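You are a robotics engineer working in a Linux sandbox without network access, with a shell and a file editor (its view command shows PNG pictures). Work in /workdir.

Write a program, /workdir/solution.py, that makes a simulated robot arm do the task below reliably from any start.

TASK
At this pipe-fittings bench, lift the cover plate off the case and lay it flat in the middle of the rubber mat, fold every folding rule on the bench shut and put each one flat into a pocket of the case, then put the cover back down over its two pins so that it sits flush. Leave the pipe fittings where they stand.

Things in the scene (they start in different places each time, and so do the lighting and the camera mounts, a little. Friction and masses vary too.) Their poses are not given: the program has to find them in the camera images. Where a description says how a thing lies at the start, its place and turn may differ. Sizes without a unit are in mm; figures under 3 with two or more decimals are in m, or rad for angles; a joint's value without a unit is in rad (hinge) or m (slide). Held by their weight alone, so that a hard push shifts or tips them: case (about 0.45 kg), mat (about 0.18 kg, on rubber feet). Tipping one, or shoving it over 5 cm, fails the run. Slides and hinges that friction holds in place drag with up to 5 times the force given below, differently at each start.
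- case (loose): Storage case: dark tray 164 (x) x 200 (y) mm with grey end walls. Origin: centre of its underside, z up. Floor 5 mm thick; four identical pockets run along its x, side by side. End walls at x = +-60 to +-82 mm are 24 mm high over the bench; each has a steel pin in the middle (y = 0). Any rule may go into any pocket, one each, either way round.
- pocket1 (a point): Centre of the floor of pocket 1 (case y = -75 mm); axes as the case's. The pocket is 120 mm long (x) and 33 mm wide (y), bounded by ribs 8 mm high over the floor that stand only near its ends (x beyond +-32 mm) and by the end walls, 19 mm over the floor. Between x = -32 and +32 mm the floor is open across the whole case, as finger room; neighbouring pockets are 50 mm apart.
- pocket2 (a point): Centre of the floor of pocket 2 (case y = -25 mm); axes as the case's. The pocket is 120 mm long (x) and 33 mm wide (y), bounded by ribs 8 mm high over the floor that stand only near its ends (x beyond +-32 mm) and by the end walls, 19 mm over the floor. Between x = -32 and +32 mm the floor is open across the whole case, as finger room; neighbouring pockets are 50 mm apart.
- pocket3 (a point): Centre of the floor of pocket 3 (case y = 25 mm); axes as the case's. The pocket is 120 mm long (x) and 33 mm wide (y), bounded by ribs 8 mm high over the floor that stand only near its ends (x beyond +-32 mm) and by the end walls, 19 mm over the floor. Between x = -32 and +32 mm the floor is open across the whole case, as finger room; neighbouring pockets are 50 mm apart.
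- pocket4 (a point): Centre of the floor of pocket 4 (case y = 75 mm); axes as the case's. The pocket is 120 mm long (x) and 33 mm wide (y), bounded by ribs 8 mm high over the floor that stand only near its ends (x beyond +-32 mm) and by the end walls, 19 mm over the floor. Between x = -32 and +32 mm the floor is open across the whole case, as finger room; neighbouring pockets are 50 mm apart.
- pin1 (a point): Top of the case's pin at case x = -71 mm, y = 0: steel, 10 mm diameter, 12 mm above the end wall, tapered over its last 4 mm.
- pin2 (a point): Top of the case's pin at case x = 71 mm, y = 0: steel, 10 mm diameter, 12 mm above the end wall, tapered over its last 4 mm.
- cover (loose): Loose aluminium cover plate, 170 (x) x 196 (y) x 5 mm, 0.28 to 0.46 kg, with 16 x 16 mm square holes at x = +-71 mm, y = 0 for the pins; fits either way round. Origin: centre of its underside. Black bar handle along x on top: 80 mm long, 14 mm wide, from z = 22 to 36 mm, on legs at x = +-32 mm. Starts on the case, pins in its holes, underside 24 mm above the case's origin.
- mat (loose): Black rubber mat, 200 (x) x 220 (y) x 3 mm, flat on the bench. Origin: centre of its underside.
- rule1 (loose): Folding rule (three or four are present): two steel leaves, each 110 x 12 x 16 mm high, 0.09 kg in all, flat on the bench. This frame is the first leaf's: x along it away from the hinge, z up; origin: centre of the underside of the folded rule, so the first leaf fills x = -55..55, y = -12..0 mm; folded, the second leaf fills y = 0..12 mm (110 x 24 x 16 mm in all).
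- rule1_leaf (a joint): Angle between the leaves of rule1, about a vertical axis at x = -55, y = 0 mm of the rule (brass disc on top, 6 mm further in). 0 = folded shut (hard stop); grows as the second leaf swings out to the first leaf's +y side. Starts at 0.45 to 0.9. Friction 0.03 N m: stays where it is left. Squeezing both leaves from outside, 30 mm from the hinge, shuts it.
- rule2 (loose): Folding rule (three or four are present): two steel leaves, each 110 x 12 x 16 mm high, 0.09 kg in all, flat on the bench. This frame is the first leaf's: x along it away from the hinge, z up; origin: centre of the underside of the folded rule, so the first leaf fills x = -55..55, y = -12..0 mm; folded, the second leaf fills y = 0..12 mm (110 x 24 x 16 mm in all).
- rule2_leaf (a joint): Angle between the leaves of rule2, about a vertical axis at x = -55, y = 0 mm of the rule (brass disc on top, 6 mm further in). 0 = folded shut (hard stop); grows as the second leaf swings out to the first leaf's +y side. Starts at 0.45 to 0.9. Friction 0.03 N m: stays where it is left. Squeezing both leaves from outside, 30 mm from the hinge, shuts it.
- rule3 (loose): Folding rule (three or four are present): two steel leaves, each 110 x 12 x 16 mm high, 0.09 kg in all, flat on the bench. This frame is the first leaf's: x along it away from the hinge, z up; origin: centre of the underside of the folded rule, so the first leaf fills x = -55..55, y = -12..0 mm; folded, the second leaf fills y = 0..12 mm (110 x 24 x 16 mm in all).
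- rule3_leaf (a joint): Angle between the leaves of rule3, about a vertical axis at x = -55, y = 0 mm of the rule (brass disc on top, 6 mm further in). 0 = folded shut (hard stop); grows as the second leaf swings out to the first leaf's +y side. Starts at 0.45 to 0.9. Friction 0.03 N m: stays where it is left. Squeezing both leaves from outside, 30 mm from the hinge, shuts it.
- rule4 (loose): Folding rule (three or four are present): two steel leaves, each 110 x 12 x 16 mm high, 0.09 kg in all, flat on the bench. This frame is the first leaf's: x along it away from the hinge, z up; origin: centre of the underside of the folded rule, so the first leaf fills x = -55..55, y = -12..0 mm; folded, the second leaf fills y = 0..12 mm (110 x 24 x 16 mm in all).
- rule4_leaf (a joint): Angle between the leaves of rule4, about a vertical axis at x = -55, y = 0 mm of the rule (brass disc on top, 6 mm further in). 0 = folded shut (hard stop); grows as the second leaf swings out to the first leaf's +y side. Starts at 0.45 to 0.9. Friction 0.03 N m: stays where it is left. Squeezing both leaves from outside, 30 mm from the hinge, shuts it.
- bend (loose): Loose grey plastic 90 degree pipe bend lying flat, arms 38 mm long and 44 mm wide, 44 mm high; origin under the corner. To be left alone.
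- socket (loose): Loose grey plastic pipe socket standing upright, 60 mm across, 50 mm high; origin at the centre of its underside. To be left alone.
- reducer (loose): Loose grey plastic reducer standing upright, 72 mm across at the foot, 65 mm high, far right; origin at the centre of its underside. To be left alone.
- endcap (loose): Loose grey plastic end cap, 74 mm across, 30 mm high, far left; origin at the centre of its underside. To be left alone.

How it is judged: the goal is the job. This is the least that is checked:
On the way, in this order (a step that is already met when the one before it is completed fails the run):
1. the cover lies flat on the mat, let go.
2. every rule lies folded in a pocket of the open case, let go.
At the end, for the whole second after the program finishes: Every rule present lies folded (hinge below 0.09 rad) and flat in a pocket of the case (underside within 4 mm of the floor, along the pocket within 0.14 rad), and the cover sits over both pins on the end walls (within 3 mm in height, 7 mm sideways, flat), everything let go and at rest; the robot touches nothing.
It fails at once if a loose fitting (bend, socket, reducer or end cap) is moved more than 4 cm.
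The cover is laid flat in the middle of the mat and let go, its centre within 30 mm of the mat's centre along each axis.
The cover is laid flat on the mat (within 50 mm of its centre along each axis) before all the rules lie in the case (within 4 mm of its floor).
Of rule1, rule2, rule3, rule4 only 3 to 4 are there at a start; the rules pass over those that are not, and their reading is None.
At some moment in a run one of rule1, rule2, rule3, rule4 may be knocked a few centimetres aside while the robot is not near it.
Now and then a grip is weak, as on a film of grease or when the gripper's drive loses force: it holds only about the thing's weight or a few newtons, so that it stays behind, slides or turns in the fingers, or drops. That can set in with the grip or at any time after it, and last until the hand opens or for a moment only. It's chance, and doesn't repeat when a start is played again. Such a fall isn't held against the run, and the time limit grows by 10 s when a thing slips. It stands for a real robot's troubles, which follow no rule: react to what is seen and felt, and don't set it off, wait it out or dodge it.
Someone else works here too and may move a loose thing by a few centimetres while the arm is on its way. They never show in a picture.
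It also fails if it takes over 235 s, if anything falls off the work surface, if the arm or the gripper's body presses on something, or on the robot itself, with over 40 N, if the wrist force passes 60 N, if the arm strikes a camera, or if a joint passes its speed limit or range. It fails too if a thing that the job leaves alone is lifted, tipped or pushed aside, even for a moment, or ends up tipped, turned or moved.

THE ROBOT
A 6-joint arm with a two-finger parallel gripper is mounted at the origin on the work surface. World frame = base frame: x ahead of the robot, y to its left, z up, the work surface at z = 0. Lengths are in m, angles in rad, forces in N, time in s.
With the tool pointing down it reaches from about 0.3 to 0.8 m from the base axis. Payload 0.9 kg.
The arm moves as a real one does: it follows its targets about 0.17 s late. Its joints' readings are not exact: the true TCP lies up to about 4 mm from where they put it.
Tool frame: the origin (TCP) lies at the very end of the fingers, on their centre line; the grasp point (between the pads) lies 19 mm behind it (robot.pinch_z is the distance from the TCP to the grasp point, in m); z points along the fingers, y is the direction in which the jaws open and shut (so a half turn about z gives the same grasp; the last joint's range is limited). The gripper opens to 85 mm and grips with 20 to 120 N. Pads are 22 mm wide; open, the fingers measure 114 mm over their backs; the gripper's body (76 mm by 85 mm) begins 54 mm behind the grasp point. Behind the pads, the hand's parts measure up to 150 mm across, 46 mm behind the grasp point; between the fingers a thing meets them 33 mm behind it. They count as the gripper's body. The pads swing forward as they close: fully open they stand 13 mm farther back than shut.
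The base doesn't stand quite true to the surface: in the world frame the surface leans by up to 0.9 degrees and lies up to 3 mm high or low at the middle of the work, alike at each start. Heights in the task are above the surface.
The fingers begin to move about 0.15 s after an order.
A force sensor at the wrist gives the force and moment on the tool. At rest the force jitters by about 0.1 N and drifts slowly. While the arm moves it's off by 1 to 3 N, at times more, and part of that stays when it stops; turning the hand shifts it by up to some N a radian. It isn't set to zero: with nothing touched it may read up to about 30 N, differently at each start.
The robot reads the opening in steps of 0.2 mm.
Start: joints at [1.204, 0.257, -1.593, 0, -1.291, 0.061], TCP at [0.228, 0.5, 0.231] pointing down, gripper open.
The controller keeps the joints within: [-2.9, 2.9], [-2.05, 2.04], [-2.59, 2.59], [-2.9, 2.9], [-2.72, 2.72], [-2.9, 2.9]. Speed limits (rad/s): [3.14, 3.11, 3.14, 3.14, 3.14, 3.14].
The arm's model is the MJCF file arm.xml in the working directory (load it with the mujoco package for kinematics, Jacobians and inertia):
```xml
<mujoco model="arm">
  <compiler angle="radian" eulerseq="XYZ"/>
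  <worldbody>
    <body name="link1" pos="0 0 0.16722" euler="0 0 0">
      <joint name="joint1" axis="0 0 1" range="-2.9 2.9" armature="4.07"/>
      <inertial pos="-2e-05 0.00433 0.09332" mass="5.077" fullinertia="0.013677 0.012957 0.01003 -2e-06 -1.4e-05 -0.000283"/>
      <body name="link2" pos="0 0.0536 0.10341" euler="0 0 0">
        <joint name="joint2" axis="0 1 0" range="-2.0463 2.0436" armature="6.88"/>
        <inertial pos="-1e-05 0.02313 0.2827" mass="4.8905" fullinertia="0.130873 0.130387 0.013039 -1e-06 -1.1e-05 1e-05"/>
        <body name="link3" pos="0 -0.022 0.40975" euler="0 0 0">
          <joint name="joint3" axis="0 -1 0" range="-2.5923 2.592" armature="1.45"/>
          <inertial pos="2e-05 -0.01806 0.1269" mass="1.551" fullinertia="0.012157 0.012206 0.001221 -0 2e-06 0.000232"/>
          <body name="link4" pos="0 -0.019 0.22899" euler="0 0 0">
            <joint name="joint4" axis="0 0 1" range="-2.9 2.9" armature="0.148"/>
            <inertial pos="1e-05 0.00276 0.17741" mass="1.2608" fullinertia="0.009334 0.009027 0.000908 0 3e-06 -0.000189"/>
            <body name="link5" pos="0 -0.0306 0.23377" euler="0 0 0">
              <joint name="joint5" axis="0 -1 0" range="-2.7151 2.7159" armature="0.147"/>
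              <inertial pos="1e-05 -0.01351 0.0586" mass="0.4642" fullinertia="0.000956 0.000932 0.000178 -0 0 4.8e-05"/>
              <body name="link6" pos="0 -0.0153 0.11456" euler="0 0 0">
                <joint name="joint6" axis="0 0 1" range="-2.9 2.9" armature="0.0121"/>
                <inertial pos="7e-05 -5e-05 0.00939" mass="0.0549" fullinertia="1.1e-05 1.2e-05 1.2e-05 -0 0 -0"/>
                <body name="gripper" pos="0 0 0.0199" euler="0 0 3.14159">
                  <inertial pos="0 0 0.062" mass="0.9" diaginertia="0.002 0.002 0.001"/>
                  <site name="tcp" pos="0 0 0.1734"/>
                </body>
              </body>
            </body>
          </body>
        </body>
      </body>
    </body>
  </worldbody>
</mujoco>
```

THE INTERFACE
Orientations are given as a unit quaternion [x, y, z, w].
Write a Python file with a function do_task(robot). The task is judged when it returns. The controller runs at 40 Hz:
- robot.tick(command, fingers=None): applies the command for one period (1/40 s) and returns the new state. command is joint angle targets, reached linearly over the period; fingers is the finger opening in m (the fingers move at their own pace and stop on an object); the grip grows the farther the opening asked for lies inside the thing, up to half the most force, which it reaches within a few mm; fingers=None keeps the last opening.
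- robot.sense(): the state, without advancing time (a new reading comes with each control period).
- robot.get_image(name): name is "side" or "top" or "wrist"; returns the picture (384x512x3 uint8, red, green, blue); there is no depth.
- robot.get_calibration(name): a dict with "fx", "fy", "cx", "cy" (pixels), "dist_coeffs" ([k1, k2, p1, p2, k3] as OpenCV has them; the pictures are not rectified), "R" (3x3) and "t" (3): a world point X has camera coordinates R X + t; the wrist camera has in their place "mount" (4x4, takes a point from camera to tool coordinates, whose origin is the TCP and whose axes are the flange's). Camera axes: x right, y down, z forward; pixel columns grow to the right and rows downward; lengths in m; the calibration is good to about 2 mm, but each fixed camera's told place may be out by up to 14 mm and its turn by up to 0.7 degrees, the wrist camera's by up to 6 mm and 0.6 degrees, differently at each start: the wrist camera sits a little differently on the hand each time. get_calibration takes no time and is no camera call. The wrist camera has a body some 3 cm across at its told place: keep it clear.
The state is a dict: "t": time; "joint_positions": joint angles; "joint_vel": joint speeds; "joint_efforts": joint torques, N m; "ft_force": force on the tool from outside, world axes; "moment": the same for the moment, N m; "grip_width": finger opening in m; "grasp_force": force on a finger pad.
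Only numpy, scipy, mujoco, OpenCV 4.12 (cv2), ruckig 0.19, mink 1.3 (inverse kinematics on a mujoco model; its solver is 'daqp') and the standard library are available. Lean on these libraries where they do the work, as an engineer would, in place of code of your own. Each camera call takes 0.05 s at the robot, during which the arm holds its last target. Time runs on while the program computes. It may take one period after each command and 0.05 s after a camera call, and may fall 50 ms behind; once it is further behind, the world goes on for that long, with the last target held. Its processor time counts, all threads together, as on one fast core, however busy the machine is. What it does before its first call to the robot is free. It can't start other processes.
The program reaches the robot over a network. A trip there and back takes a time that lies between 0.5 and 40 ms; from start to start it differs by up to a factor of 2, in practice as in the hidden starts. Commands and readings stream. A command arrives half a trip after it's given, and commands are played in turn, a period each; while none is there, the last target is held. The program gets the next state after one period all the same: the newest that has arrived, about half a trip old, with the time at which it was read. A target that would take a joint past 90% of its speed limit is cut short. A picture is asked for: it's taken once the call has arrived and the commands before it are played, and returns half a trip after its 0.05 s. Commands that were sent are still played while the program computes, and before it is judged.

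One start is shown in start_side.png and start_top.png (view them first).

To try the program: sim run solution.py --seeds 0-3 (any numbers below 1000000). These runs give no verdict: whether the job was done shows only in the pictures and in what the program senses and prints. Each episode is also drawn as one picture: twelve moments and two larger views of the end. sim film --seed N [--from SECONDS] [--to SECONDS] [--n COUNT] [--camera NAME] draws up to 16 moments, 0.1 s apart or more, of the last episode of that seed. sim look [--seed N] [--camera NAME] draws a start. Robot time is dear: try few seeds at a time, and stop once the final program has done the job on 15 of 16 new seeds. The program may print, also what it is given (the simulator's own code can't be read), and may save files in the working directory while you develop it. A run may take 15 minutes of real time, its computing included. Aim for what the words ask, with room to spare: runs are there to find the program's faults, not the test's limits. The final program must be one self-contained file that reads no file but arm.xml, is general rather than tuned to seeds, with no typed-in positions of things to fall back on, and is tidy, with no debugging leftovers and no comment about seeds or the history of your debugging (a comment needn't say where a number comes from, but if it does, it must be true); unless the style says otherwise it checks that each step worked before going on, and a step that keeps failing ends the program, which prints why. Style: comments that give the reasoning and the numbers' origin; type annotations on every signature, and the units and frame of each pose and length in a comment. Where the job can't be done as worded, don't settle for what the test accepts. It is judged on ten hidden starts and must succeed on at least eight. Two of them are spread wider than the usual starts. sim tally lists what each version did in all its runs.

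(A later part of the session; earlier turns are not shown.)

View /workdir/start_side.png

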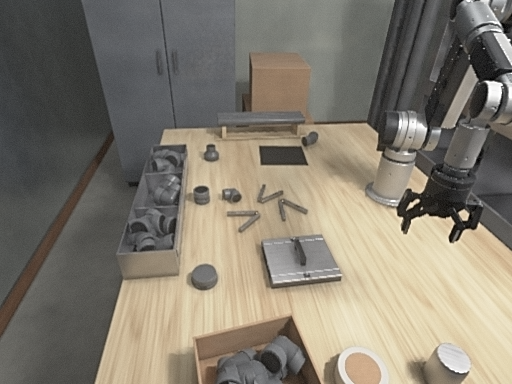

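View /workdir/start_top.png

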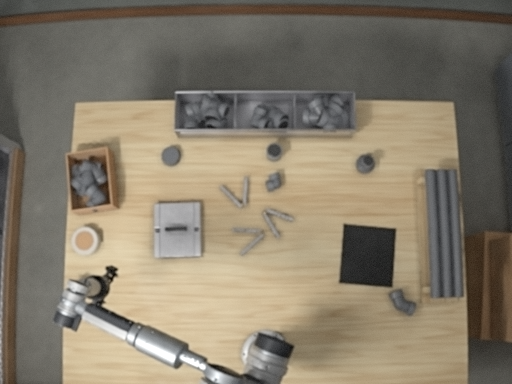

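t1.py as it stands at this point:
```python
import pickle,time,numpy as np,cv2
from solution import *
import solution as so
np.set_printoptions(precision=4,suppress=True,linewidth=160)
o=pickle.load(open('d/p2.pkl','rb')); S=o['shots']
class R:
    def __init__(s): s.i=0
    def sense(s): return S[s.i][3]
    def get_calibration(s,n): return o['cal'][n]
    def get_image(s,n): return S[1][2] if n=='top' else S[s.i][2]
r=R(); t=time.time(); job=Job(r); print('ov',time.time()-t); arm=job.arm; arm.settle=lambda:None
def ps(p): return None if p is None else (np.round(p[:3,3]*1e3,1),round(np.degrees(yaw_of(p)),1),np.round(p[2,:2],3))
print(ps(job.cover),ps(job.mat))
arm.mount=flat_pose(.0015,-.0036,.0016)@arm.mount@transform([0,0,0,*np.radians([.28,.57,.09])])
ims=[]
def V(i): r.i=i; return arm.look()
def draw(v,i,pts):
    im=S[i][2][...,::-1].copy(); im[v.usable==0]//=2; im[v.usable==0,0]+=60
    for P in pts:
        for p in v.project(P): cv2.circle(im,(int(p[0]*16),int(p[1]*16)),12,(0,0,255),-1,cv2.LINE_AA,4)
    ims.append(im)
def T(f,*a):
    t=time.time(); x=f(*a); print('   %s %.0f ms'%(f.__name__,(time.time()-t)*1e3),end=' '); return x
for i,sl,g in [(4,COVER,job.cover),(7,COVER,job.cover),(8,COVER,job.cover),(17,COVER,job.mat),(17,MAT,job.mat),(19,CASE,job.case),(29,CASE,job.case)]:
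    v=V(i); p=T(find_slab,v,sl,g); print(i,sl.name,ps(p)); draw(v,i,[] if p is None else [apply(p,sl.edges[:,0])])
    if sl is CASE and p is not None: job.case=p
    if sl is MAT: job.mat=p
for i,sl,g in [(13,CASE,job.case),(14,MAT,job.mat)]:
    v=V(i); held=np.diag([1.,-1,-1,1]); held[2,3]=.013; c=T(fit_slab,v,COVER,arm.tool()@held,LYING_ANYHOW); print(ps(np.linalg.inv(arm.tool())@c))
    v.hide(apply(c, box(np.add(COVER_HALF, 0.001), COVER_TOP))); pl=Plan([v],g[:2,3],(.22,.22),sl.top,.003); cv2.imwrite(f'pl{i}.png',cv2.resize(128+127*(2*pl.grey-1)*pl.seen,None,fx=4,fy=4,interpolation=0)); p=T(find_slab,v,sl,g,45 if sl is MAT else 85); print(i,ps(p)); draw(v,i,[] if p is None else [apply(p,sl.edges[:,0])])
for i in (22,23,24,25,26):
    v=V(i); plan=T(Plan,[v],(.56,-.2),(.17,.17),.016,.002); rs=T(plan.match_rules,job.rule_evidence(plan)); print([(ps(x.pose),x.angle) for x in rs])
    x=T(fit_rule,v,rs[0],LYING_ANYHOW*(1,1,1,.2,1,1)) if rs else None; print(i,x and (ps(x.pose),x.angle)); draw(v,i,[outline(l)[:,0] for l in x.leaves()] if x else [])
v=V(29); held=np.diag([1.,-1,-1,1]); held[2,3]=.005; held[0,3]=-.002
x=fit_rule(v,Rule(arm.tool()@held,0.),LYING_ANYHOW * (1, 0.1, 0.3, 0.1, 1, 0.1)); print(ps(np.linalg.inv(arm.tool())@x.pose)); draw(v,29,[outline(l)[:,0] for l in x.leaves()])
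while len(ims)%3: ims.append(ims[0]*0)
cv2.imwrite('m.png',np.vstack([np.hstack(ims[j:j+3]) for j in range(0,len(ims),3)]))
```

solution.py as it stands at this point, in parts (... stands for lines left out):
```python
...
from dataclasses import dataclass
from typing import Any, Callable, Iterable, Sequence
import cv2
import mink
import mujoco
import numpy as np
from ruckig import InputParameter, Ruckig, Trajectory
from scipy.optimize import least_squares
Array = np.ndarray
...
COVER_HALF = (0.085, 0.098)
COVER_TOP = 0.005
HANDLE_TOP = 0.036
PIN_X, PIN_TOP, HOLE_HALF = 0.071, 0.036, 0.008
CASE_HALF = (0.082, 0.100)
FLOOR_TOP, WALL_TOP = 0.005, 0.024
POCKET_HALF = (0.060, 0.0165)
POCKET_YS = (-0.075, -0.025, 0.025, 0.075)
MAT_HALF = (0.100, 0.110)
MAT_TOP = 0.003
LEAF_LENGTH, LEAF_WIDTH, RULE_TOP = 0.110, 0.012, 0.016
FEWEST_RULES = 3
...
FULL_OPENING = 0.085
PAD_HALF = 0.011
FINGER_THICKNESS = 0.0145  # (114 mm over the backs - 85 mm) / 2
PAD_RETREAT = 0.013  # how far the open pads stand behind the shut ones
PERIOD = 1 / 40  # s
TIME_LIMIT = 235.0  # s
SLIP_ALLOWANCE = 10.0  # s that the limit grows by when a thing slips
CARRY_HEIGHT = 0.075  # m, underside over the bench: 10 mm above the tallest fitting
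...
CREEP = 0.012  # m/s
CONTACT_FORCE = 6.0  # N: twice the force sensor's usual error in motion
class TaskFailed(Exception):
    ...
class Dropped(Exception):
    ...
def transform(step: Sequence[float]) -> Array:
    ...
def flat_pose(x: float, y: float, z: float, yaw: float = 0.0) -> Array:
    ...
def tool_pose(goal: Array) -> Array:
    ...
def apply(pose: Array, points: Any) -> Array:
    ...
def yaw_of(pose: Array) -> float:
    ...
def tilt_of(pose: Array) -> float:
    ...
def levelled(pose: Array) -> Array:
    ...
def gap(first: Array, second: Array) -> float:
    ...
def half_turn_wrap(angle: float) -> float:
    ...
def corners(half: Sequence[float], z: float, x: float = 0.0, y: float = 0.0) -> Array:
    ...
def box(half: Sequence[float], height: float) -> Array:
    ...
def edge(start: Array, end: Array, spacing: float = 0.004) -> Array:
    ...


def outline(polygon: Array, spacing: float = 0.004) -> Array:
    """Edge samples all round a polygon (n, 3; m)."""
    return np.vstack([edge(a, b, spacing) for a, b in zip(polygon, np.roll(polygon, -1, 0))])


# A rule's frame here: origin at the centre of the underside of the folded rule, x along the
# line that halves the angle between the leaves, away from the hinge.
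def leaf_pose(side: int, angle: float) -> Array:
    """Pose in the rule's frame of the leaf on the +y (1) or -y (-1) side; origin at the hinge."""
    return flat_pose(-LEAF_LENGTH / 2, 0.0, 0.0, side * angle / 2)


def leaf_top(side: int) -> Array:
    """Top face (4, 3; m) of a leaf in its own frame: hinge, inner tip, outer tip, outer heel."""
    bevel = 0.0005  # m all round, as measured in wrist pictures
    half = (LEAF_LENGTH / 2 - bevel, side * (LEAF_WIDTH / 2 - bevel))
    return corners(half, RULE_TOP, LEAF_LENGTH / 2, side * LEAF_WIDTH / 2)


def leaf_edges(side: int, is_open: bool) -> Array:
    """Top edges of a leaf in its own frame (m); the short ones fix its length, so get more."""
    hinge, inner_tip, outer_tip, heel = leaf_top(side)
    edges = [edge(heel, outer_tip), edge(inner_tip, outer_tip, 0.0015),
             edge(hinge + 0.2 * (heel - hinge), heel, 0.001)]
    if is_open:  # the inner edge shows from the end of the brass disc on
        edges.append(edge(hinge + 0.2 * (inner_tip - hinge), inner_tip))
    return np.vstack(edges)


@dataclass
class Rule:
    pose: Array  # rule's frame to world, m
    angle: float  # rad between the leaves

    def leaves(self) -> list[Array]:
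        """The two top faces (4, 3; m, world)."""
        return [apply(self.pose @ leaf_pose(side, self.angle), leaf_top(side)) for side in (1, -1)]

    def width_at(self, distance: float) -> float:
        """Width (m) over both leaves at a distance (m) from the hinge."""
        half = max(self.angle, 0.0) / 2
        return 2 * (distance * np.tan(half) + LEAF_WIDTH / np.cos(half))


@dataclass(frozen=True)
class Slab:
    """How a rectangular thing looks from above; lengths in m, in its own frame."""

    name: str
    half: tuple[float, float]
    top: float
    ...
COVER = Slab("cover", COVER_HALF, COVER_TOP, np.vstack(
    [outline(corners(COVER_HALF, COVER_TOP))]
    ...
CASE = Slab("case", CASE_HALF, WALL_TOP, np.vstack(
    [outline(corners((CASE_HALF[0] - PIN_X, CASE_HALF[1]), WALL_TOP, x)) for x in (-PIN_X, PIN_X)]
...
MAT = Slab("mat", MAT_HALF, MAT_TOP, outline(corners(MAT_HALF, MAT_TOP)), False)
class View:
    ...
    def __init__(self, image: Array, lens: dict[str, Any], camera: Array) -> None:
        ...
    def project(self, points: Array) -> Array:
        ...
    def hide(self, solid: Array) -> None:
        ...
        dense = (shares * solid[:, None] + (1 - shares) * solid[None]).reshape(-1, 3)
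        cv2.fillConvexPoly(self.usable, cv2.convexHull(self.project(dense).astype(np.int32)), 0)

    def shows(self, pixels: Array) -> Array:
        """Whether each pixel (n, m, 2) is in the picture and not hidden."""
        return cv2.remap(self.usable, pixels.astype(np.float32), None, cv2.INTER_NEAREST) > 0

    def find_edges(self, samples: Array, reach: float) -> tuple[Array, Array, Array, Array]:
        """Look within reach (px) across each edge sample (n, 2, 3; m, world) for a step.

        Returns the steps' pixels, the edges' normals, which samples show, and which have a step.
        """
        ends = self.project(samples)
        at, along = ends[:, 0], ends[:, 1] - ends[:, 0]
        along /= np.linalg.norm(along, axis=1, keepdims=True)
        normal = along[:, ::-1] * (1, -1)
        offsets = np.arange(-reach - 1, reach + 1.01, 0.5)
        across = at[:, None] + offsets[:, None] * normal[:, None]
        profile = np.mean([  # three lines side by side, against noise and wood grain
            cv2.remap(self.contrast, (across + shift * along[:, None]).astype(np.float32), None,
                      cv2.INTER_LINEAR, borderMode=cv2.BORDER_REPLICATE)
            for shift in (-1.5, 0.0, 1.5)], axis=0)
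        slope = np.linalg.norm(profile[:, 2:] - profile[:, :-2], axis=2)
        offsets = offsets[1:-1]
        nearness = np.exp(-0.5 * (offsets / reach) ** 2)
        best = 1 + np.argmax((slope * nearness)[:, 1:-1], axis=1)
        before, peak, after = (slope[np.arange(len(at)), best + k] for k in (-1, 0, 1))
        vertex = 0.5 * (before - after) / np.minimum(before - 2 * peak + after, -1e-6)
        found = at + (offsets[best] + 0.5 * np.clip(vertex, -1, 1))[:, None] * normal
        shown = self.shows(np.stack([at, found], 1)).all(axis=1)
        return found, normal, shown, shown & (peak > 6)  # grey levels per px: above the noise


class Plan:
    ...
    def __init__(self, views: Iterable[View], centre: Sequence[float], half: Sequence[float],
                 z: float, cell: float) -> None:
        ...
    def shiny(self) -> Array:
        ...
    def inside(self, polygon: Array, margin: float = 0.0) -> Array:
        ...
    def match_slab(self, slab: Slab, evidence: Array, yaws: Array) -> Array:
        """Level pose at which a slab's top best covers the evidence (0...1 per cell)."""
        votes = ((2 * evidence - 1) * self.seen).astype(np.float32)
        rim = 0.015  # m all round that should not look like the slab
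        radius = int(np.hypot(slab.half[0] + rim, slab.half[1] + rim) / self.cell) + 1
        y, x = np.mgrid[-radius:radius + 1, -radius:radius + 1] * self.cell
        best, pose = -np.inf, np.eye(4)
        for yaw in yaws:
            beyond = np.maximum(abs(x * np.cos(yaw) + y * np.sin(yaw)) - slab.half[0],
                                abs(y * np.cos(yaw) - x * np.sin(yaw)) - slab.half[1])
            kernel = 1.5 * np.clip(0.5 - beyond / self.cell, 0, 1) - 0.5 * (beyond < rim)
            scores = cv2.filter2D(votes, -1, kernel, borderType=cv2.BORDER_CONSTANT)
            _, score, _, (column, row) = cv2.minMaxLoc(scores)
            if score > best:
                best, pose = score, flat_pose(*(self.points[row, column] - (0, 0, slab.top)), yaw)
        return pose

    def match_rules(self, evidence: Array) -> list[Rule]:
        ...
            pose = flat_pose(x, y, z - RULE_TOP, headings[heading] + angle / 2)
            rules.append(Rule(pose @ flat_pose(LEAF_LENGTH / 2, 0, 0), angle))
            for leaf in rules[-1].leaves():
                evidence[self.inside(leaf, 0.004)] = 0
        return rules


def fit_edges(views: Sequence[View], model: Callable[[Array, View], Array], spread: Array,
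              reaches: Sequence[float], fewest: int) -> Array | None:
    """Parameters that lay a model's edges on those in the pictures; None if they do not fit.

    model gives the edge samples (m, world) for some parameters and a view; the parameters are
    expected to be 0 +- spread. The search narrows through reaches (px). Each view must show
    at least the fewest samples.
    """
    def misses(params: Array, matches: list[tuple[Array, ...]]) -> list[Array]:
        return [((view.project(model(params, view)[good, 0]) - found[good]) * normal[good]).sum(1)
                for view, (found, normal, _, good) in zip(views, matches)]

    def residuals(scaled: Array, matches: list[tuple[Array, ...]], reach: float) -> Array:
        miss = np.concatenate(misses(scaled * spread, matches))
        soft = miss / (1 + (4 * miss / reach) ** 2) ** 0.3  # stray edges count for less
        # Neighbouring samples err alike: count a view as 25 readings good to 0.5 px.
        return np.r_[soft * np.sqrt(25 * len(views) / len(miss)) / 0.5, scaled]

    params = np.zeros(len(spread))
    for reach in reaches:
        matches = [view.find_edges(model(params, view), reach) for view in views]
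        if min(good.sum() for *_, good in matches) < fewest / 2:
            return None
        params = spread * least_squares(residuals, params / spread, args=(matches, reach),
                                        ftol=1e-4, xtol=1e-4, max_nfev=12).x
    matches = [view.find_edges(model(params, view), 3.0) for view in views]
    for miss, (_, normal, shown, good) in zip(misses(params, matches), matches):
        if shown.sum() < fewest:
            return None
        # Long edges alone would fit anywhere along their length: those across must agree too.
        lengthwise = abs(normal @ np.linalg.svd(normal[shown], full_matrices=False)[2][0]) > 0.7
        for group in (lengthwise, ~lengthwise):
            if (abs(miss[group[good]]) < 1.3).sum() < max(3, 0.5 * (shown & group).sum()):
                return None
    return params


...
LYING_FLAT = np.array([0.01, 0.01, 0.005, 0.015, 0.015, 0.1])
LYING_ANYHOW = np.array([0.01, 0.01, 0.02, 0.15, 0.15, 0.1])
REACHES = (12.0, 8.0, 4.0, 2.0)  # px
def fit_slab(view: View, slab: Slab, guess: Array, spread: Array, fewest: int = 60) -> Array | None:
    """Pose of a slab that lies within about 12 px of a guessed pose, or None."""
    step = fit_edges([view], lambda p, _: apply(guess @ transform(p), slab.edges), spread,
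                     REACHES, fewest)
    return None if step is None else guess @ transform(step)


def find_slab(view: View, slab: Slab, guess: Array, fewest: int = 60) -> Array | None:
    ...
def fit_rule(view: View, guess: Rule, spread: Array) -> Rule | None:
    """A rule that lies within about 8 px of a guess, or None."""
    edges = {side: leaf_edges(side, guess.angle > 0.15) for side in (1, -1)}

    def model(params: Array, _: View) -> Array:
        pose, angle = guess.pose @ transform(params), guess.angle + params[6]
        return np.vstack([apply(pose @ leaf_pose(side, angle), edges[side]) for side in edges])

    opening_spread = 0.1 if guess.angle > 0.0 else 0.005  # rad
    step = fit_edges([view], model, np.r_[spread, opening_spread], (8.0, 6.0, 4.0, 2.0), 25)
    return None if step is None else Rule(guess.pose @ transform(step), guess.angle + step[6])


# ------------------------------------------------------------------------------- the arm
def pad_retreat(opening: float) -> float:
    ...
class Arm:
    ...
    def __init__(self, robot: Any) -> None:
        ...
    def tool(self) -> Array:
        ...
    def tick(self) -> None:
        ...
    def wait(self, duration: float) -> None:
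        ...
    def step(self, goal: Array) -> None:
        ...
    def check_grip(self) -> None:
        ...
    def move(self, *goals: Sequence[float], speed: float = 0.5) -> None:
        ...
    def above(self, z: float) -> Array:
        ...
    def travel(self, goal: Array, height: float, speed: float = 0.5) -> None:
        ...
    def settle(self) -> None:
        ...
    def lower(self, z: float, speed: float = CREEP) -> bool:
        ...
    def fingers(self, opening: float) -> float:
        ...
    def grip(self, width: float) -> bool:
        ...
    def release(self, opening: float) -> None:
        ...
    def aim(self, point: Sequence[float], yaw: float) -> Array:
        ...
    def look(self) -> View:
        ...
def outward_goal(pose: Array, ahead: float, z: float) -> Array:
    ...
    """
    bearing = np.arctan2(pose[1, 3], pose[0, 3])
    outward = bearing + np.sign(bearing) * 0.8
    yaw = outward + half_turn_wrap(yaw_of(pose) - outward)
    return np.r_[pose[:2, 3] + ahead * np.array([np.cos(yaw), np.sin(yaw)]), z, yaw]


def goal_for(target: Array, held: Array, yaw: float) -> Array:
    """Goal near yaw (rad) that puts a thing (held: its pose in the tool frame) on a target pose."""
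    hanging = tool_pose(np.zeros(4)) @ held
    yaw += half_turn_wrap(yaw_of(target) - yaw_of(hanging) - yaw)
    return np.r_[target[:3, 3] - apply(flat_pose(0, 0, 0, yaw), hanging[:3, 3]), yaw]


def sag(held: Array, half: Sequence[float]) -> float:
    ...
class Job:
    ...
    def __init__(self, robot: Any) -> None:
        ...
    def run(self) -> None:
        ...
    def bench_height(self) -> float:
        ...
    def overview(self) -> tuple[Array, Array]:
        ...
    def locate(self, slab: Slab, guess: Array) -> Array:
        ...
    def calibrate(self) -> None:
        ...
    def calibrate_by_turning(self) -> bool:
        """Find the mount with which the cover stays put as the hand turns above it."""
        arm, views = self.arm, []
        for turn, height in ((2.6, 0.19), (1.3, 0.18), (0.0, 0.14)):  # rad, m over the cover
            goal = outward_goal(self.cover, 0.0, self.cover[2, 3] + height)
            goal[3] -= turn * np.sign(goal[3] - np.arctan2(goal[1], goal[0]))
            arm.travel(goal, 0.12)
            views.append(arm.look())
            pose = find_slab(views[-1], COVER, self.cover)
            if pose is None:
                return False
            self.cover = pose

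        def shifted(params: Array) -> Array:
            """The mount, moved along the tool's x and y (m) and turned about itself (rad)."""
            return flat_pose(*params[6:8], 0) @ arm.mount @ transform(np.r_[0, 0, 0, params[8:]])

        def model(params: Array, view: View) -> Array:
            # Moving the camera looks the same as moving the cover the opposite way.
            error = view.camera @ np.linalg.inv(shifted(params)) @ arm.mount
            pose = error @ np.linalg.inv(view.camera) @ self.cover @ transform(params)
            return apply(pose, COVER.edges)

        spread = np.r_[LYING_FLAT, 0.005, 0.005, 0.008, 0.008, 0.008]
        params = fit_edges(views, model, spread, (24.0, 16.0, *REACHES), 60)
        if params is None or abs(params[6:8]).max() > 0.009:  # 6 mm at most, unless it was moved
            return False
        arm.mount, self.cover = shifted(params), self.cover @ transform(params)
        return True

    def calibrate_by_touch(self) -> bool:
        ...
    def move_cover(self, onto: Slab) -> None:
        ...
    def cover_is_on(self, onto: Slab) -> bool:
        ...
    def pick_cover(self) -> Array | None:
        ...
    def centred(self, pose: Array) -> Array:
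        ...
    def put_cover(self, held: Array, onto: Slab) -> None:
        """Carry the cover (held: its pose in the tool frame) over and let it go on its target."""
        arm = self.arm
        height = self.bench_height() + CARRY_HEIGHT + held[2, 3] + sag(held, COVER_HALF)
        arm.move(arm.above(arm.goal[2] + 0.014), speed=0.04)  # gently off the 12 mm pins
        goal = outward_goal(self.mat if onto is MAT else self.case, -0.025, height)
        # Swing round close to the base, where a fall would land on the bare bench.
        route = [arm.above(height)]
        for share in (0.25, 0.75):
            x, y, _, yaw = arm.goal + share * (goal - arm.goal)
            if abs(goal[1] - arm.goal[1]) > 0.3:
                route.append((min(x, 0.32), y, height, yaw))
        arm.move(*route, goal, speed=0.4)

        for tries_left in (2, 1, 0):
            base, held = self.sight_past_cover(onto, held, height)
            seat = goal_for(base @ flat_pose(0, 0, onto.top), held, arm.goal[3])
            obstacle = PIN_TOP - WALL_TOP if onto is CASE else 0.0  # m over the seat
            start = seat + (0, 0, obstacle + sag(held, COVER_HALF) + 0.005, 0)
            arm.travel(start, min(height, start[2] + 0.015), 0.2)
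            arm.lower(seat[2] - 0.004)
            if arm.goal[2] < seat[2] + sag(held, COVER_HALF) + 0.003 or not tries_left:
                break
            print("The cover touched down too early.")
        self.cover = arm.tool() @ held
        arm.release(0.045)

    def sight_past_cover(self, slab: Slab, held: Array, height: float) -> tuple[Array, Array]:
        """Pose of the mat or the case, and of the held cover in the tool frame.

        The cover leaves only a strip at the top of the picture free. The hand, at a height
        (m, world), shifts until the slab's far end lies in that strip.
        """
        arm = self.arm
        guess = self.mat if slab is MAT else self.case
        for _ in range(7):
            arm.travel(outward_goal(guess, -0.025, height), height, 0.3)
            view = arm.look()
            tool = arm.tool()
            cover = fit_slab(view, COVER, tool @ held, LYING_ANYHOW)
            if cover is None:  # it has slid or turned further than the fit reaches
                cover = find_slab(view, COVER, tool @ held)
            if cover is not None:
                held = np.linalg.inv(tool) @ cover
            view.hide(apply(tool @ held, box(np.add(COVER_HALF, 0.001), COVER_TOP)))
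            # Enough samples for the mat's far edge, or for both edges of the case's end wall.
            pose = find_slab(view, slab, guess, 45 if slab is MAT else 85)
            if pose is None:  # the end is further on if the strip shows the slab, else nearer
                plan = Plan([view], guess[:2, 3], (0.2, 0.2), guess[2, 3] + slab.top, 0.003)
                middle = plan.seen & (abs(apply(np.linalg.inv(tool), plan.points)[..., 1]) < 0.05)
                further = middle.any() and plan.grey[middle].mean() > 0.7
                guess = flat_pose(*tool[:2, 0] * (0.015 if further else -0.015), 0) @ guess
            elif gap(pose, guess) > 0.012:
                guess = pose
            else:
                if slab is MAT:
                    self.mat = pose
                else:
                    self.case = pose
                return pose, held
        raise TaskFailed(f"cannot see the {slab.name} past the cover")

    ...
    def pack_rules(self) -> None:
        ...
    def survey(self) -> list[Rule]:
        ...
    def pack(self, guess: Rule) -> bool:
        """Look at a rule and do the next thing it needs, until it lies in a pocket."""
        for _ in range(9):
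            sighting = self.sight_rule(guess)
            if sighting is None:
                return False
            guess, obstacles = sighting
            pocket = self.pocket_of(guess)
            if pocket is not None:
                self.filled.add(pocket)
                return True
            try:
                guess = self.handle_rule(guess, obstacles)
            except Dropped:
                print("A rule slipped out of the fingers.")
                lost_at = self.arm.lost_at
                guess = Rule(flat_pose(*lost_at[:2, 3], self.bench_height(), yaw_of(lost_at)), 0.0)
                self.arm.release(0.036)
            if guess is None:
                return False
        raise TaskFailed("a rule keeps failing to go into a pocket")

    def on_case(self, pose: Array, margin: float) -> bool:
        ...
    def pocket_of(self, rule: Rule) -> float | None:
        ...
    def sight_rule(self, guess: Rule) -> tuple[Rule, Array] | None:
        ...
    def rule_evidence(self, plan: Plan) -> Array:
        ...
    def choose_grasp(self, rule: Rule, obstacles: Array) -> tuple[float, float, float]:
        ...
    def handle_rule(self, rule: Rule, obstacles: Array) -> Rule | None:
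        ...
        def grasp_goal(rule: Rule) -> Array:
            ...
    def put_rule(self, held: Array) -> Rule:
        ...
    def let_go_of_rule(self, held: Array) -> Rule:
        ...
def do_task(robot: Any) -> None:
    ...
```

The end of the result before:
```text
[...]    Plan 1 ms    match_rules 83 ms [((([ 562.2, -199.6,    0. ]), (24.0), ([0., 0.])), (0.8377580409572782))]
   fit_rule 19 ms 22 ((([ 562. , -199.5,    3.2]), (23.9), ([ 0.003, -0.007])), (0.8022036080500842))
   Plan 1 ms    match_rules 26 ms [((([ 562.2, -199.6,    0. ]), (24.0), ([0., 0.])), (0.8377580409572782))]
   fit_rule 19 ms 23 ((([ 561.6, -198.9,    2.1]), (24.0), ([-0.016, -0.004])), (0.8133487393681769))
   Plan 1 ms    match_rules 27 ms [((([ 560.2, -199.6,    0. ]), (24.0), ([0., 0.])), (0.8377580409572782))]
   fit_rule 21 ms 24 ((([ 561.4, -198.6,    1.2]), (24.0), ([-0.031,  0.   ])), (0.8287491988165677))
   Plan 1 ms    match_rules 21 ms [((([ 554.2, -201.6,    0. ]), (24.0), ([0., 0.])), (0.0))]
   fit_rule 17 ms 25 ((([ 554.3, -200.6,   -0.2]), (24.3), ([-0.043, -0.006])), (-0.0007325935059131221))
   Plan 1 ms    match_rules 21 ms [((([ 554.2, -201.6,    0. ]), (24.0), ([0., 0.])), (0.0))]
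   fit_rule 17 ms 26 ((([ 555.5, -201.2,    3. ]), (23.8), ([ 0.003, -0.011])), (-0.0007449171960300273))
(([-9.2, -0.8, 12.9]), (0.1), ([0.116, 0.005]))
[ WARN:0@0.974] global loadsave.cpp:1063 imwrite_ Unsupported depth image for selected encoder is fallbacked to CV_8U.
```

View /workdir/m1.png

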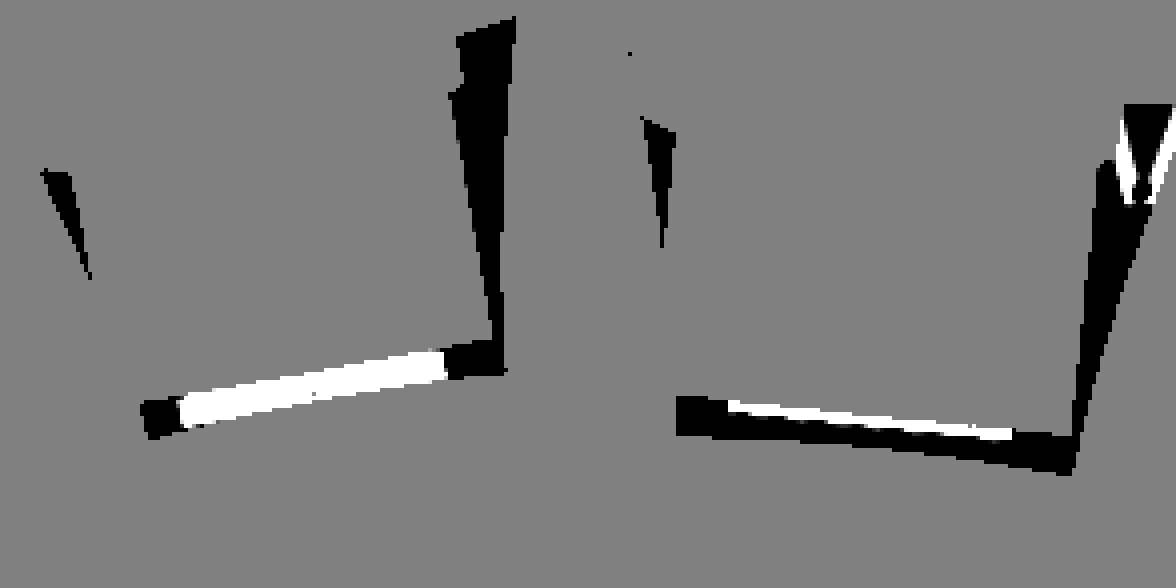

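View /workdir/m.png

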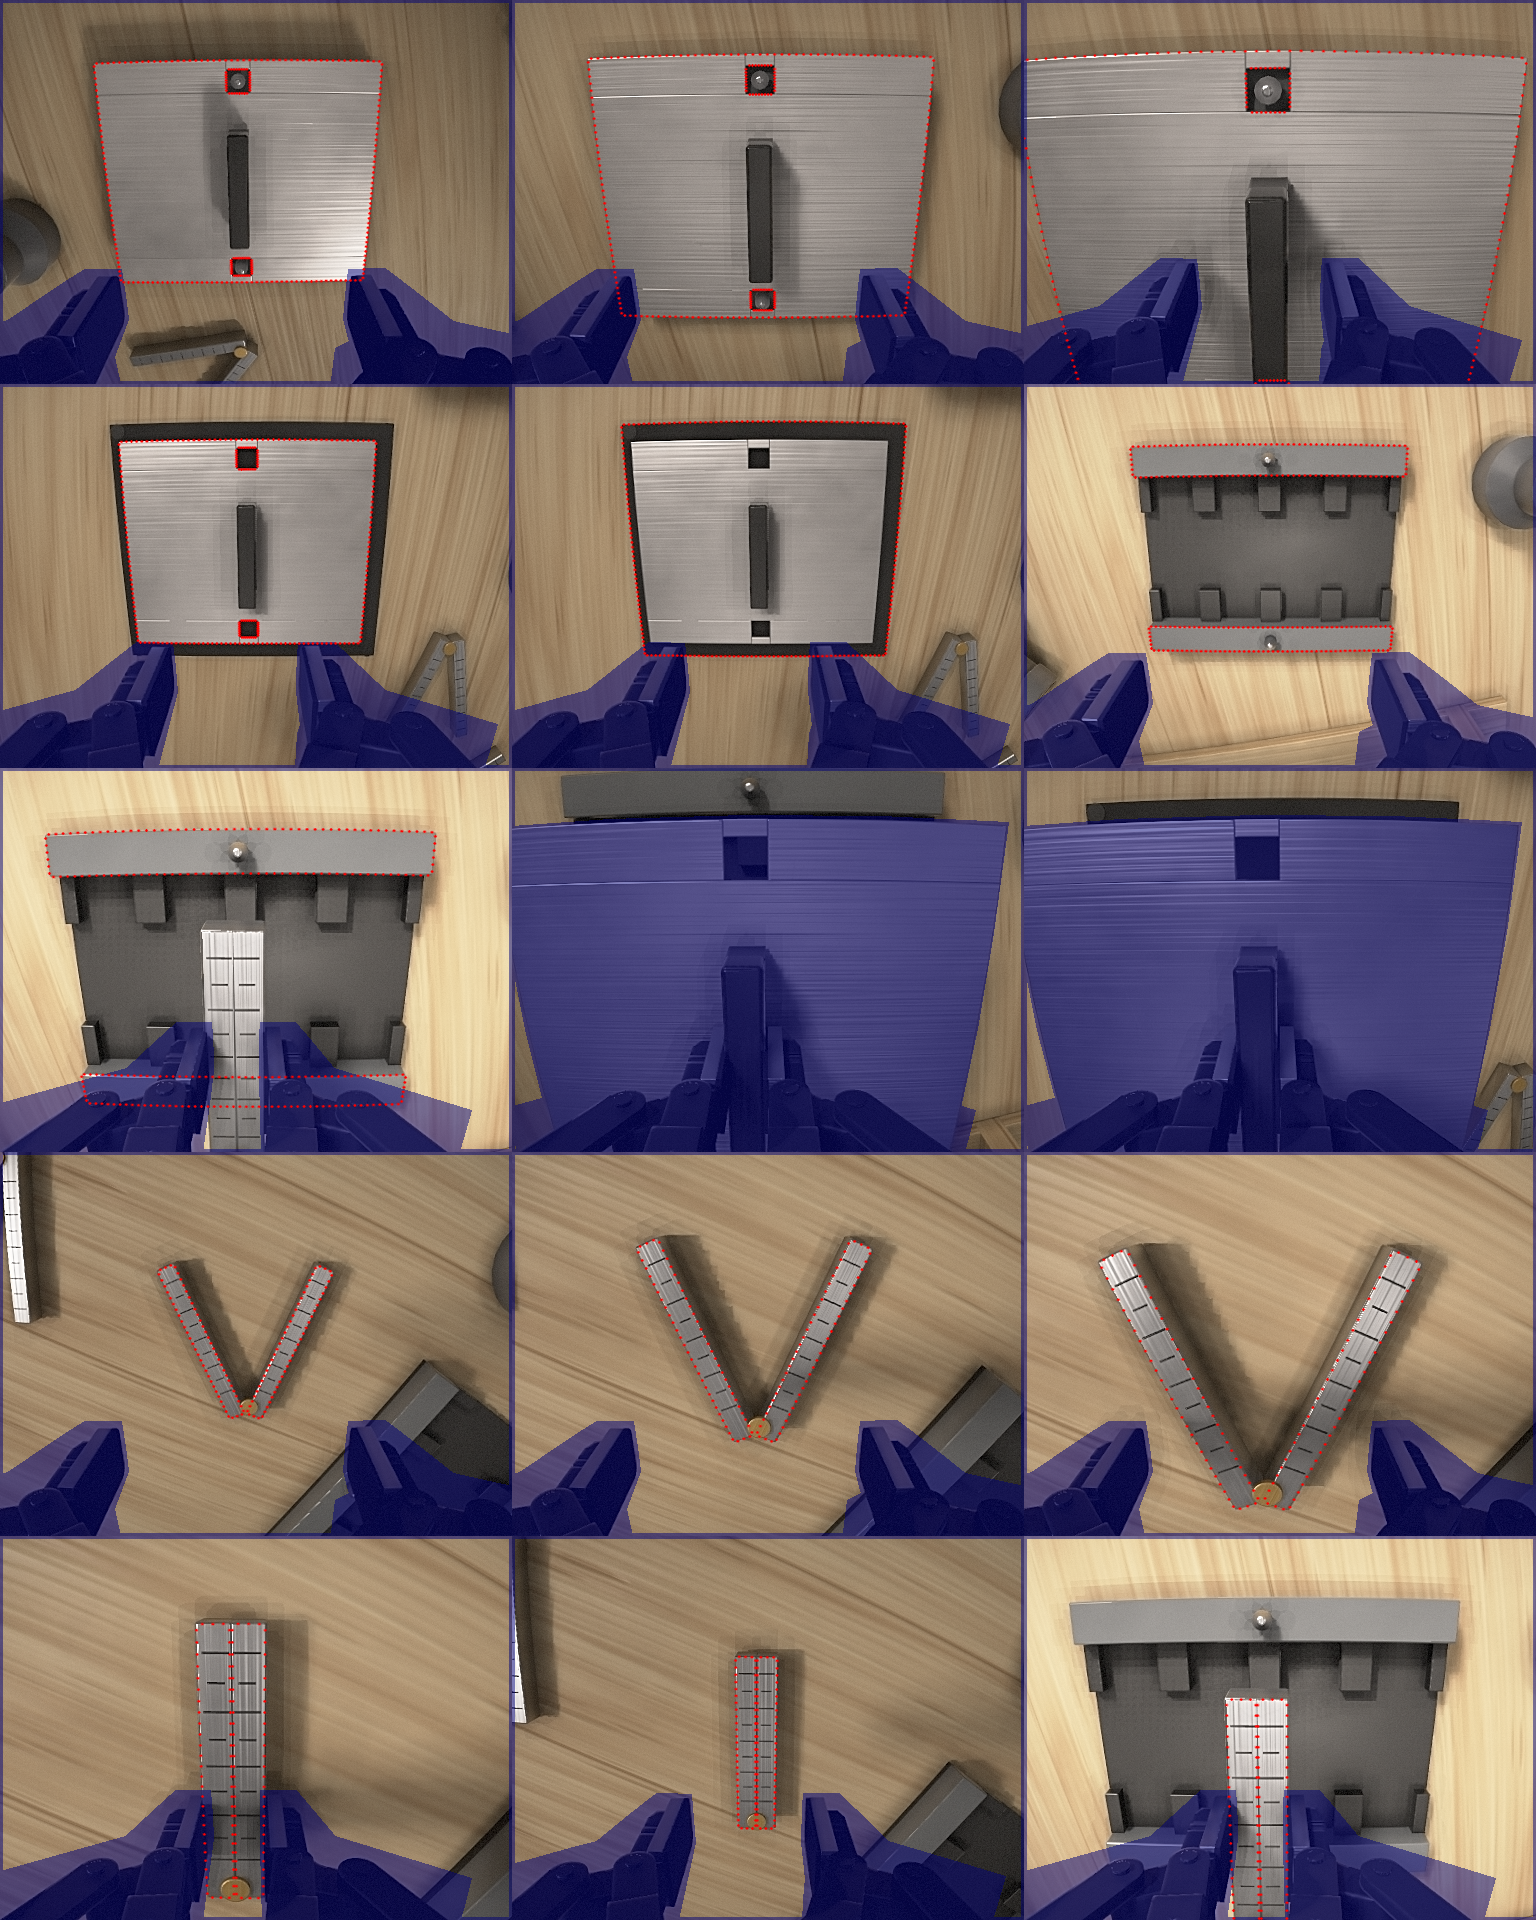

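```bash
cd /workdir; cat > ed.py <<'EOF'
class Ed:
    def __enter__(s): s.s=open('solution.py').read(); return s
    def __exit__(s,t,*a):
        if t is None: open('solution.py','w').write(s.s)
    def __call__(s,a,b):
        assert s.s.count(a)==1,(s.s.count(a),a)
        s.s=s.s.replace(a,b)
    def between(s,a,z,b):
        assert s.s.count(a)==1,(s.s.count(a),a)
        i=s.s.index(a); j=s.s.index(z,i); s.s=s.s[:i]+b+s.s[j:]
EOF
python - <<'EOF'
from ed import Ed
with Ed() as rep:
    rep.between("        rim = 0.015","        y, x = np.mgrid","        radius = int(np.hypot(*slab.half) / self.cell) + 1\n")
    rep("kernel = 1.5 * np.clip(0.5 - beyond / self.cell, 0, 1) - 0.5 * (beyond < rim)","kernel = np.clip(0.5 - beyond / self.cell, 0, 1)")
    rep('''# A rule's frame here:''','''# Kinds of samples: a step in tone that runs along a thing's x or y, or a thin dark line.
ALONG_X, ALONG_Y, DARK_LINE = range(3)


def kinds_of(samples: Array) -> Array:
    """ALONG_X or ALONG_Y for each edge sample (m, in the thing's own frame)."""
    return np.argmax(abs(samples[:, 1, :2] - samples[:, 0, :2]), axis=1)


# A rule's frame here:''')
    rep.between("def leaf_edges","@dataclass\nclass Rule",'''def leaf_marks(side: int, is_open: bool) -> tuple[Array, Array]:
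    """Samples (m, leaf's frame) and kinds of a leaf's top edges and of its centimetre marks."""
    hinge, inner_tip, outer_tip, heel = leaf_top(side)
    edges = [edge(heel, outer_tip), edge(inner_tip, outer_tip, 0.0015),
             edge(hinge + 0.2 * (heel - hinge), heel, 0.001)]
    if is_open:  # the inner edge shows from the end of the brass disc on
        edges.append(edge(hinge + 0.2 * (inner_tip - hinge), inner_tip))
    # The marks give the distance and the pitch. Those at 2 to 9 cm read alike from both ends.
    marks = np.vstack([edge(*np.array([(x, side * y, RULE_TOP) for y in (0.003, 0.009)]))
                       for x in np.linspace(0.02, 0.09, 8)])
    kinds = np.r_[kinds_of(np.vstack(edges)), np.full(len(marks), DARK_LINE)]
    return np.vstack([*edges, marks]), kinds


''')
    rep('''    def find_edges(self, samples: Array, reach: float) -> tuple[Array, Array, Array, Array]:
        """Look within reach (px) across each edge sample (n, 2, 3; m, world) for a step.

        Returns the steps' pixels, the edges' normals, which samples show, and which have a step.
''','''    def find_edges(self, samples: Array, kinds: Array, reach: float) -> tuple[Array, ...]:
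        """Look within reach (px) across each sample (n, 2, 3; m, world) for its step or line.

        Returns the pixels found, the edges' normals, which samples show, and which were found.
''')
    rep("offsets = np.arange(-reach - 1, reach + 1.01, 0.5)","offsets = np.arange(-reach - 2, reach + 2.01, 0.5)")
    rep('''        slope = np.linalg.norm(profile[:, 2:] - profile[:, :-2], axis=2)
        offsets = offsets[1:-1]
''','''        slope = np.linalg.norm(profile[:, 4:-2] - profile[:, 2:-4], axis=2)
        dip = np.minimum(profile[:, 6:, 0], profile[:, :-6, 0]) - profile[:, 3:-3, 0]
        strength, offsets = np.where((kinds == DARK_LINE)[:, None], dip, slope), offsets[3:-3]
''')
    rep("np.argmax((slope * nearness)","np.argmax((strength * nearness)")
    rep("(slope[np.arange(len(at)), best + k]","(strength[np.arange(len(at)), best + k]")
    rep('''def fit_edges(views: Sequence[View], model: Callable[[Array, View], Array], spread: Array,
              reaches: Sequence[float], fewest: int) -> Array | None:''','''def fit_edges(views: Sequence[View], model: Callable[[Array, View], Array], kinds: Array,
              spread: Array, reaches: Sequence[float], fewest: int) -> Array | None:''')
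    rep("view.find_edges(model(params, view), reach)","view.find_edges(model(params, view), kinds, reach)")
    rep("view.find_edges(model(params, view), 3.0)","view.find_edges(model(params, view), kinds, 3.0)")
    rep("for miss, (_, normal, shown, good) in","for miss, (_, _, shown, good) in")
    rep.between("        # Long edges alone","            if (abs(miss[group",'''        # Edges of one direction would fit anywhere along it, so every kind has to agree.
        for group in kinds == np.unique(kinds)[:, None]:
''')
    rep('''apply(guess @ transform(p), slab.edges), spread,
                     REACHES, fewest)''','''apply(guess @ transform(p), slab.edges),
                     kinds_of(slab.edges), spread, REACHES, fewest)''')
    rep("edges = {side: leaf_edges(side, guess.angle > 0.15) for side in (1, -1)}","(left, kinds), (right, _) = (leaf_marks(side, guess.angle > 0.15) for side in (1, -1))")
    rep("np.vstack([apply(pose @ leaf_pose(side, angle), edges[side]) for side in edges])","np.vstack([apply(pose @ leaf_pose(1, angle), left),\n                          apply(pose @ leaf_pose(-1, angle), right)])")
    rep.between("    opening_spread =","    return None if step is None else Rule",'''    step = fit_edges([view], model, np.tile(kinds, 2), np.r_[spread, 0.05], (8.0, 6.0, 4.0, 2.0), 25)
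''')
    rep("fit_edges(views, model, spread, (24.0","fit_edges(views, model, kinds_of(COVER.edges), spread, (24.0")
    rep("        goal = outward_goal(self.mat if onto is MAT else self.case, -0.025, height)","        goal = peering_goal(onto, self.mat if onto is MAT else self.case, height)")
    rep("arm.travel(outward_goal(guess, -0.025, height), height, 0.3)","arm.travel(peering_goal(slab, guess, height), height, 0.3)")
    rep('''def goal_for(''','''def peering_goal(slab: Slab, pose: Array, z: float) -> Array:
    """Goal at height z (m, world) at which 15 mm of a slab's far end shows past the held cover."""
    return outward_goal(pose, slab.half[0] - COVER_HALF[0] - 0.015, z)


def goal_for(''')
    rep('''            # Enough samples for the mat's far edge, or for both edges of the case's end wall.
            pose = find_slab(view, slab, guess, 45 if slab is MAT else 85)''','''            pose = find_slab(view, slab, guess, 45)  # samples: nearly all of the far edge''')
    rep("(0.015 if further else -0.015)","(0.012 if further else -0.012)")
    rep("for _ in range(7):","for _ in range(9):")
EOF
sed -i 's/45 if sl is MAT else 85/45/' t1.py; python t1.py 2>/dev/null| sed 's/np.float64//g;s/array//g'
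```

```text
ov 0.19298028945922852
(([ 484., -384.,   24.]), (80.0), ([0., 0.])) (([444., 384.,   0.]), (90.0), ([0., 0.]))
   find_slab 107 ms 4 cover (([ 482.2, -384.4,   27.2]), (79.5), ([-0.014, -0.008]))
   find_slab 107 ms 7 cover (([ 482.4, -384.3,   27.2]), (79.4), ([-0.008, -0.009]))
   find_slab 110 ms 8 cover (([ 482.2, -384.1,   27.9]), (79.4), ([-0.012, -0.009]))
   find_slab 103 ms 17 cover (([432.6, 382.6,   2.2]), (95.8), ([-0.006, -0.013]))
   find_slab 50 ms 17 mat (([436.1, 381.4,  -2.6]), (95.8), ([-0.004, -0.01 ]))
   find_slab 50 ms 19 case (([ 478.3, -383.7,    2.5]), (79.3), ([-0.006, -0.006]))
   find_slab 50 ms 29 case (([ 478.5, -383.3,    3. ]), (79.5), ([-0.013, -0.01 ]))
   fit_slab 24 ms (([ 2. , -0.1, 12.7]), (-0.2), ([0.008, 0.003]))
   find_slab 34 ms 13 None
   fit_slab 22 ms (([ 1.9, -0. , 12.6]), (-0.3), ([-0.   ,  0.004]))
   find_slab 49 ms 14 (([436.3, 381.8,  -2.3]), (95.9), ([-0.,  0.]))
   Plan 2 ms    match_rules 98 ms [((([ 562.2, -199.6,    0. ]), (24.0), ([0., 0.])), (0.8377580409572782))]
   fit_rule 22 ms 22 ((([ 561.8, -199.5,    2.8]), (23.9), ([-0.004, -0.006])), (0.8050366975247719))
   Plan 2 ms    match_rules 32 ms [((([ 562.2, -199.6,    0. ]), (24.0), ([0., 0.])), (0.8377580409572782))]
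   fit_rule 22 ms 23 ((([ 561.8, -198.9,    2.7]), (24.1), ([-0.005, -0.008])), (0.8073666676844408))
   Plan 2 ms    match_rules 31 ms [((([ 560.2, -199.6,    0. ]), (24.0), ([0., 0.])), (0.8377580409572782))]
   fit_rule 24 ms 24 ((([ 561.7, -198.6,    2.7]), (24.0), ([-0.001, -0.006])), (0.8068442963800924))
   Plan 2 ms    match_rules 23 ms [((([ 554.2, -201.6,    0. ]), (24.0), ([0., 0.])), (0.0))]
   fit_rule 21 ms 25 ((([ 555.3, -200.3,    2.5]), (24.1), ([ 0.001, -0.006])), (-0.008843005993276495))
   Plan 2 ms    match_rules 26 ms [((([ 554.2, -201.6,    0. ]), (24.0), ([0., 0.])), (0.0))]
   fit_rule 18 ms 26 ((([ 555.2, -201.3,    2.3]), (23.8), ([-0.004, -0.007])), (1.7433062966180573e-05))
(([-4.3, -0.6,  7.6]), (0.5), ([-0.014,  0.002]))
```

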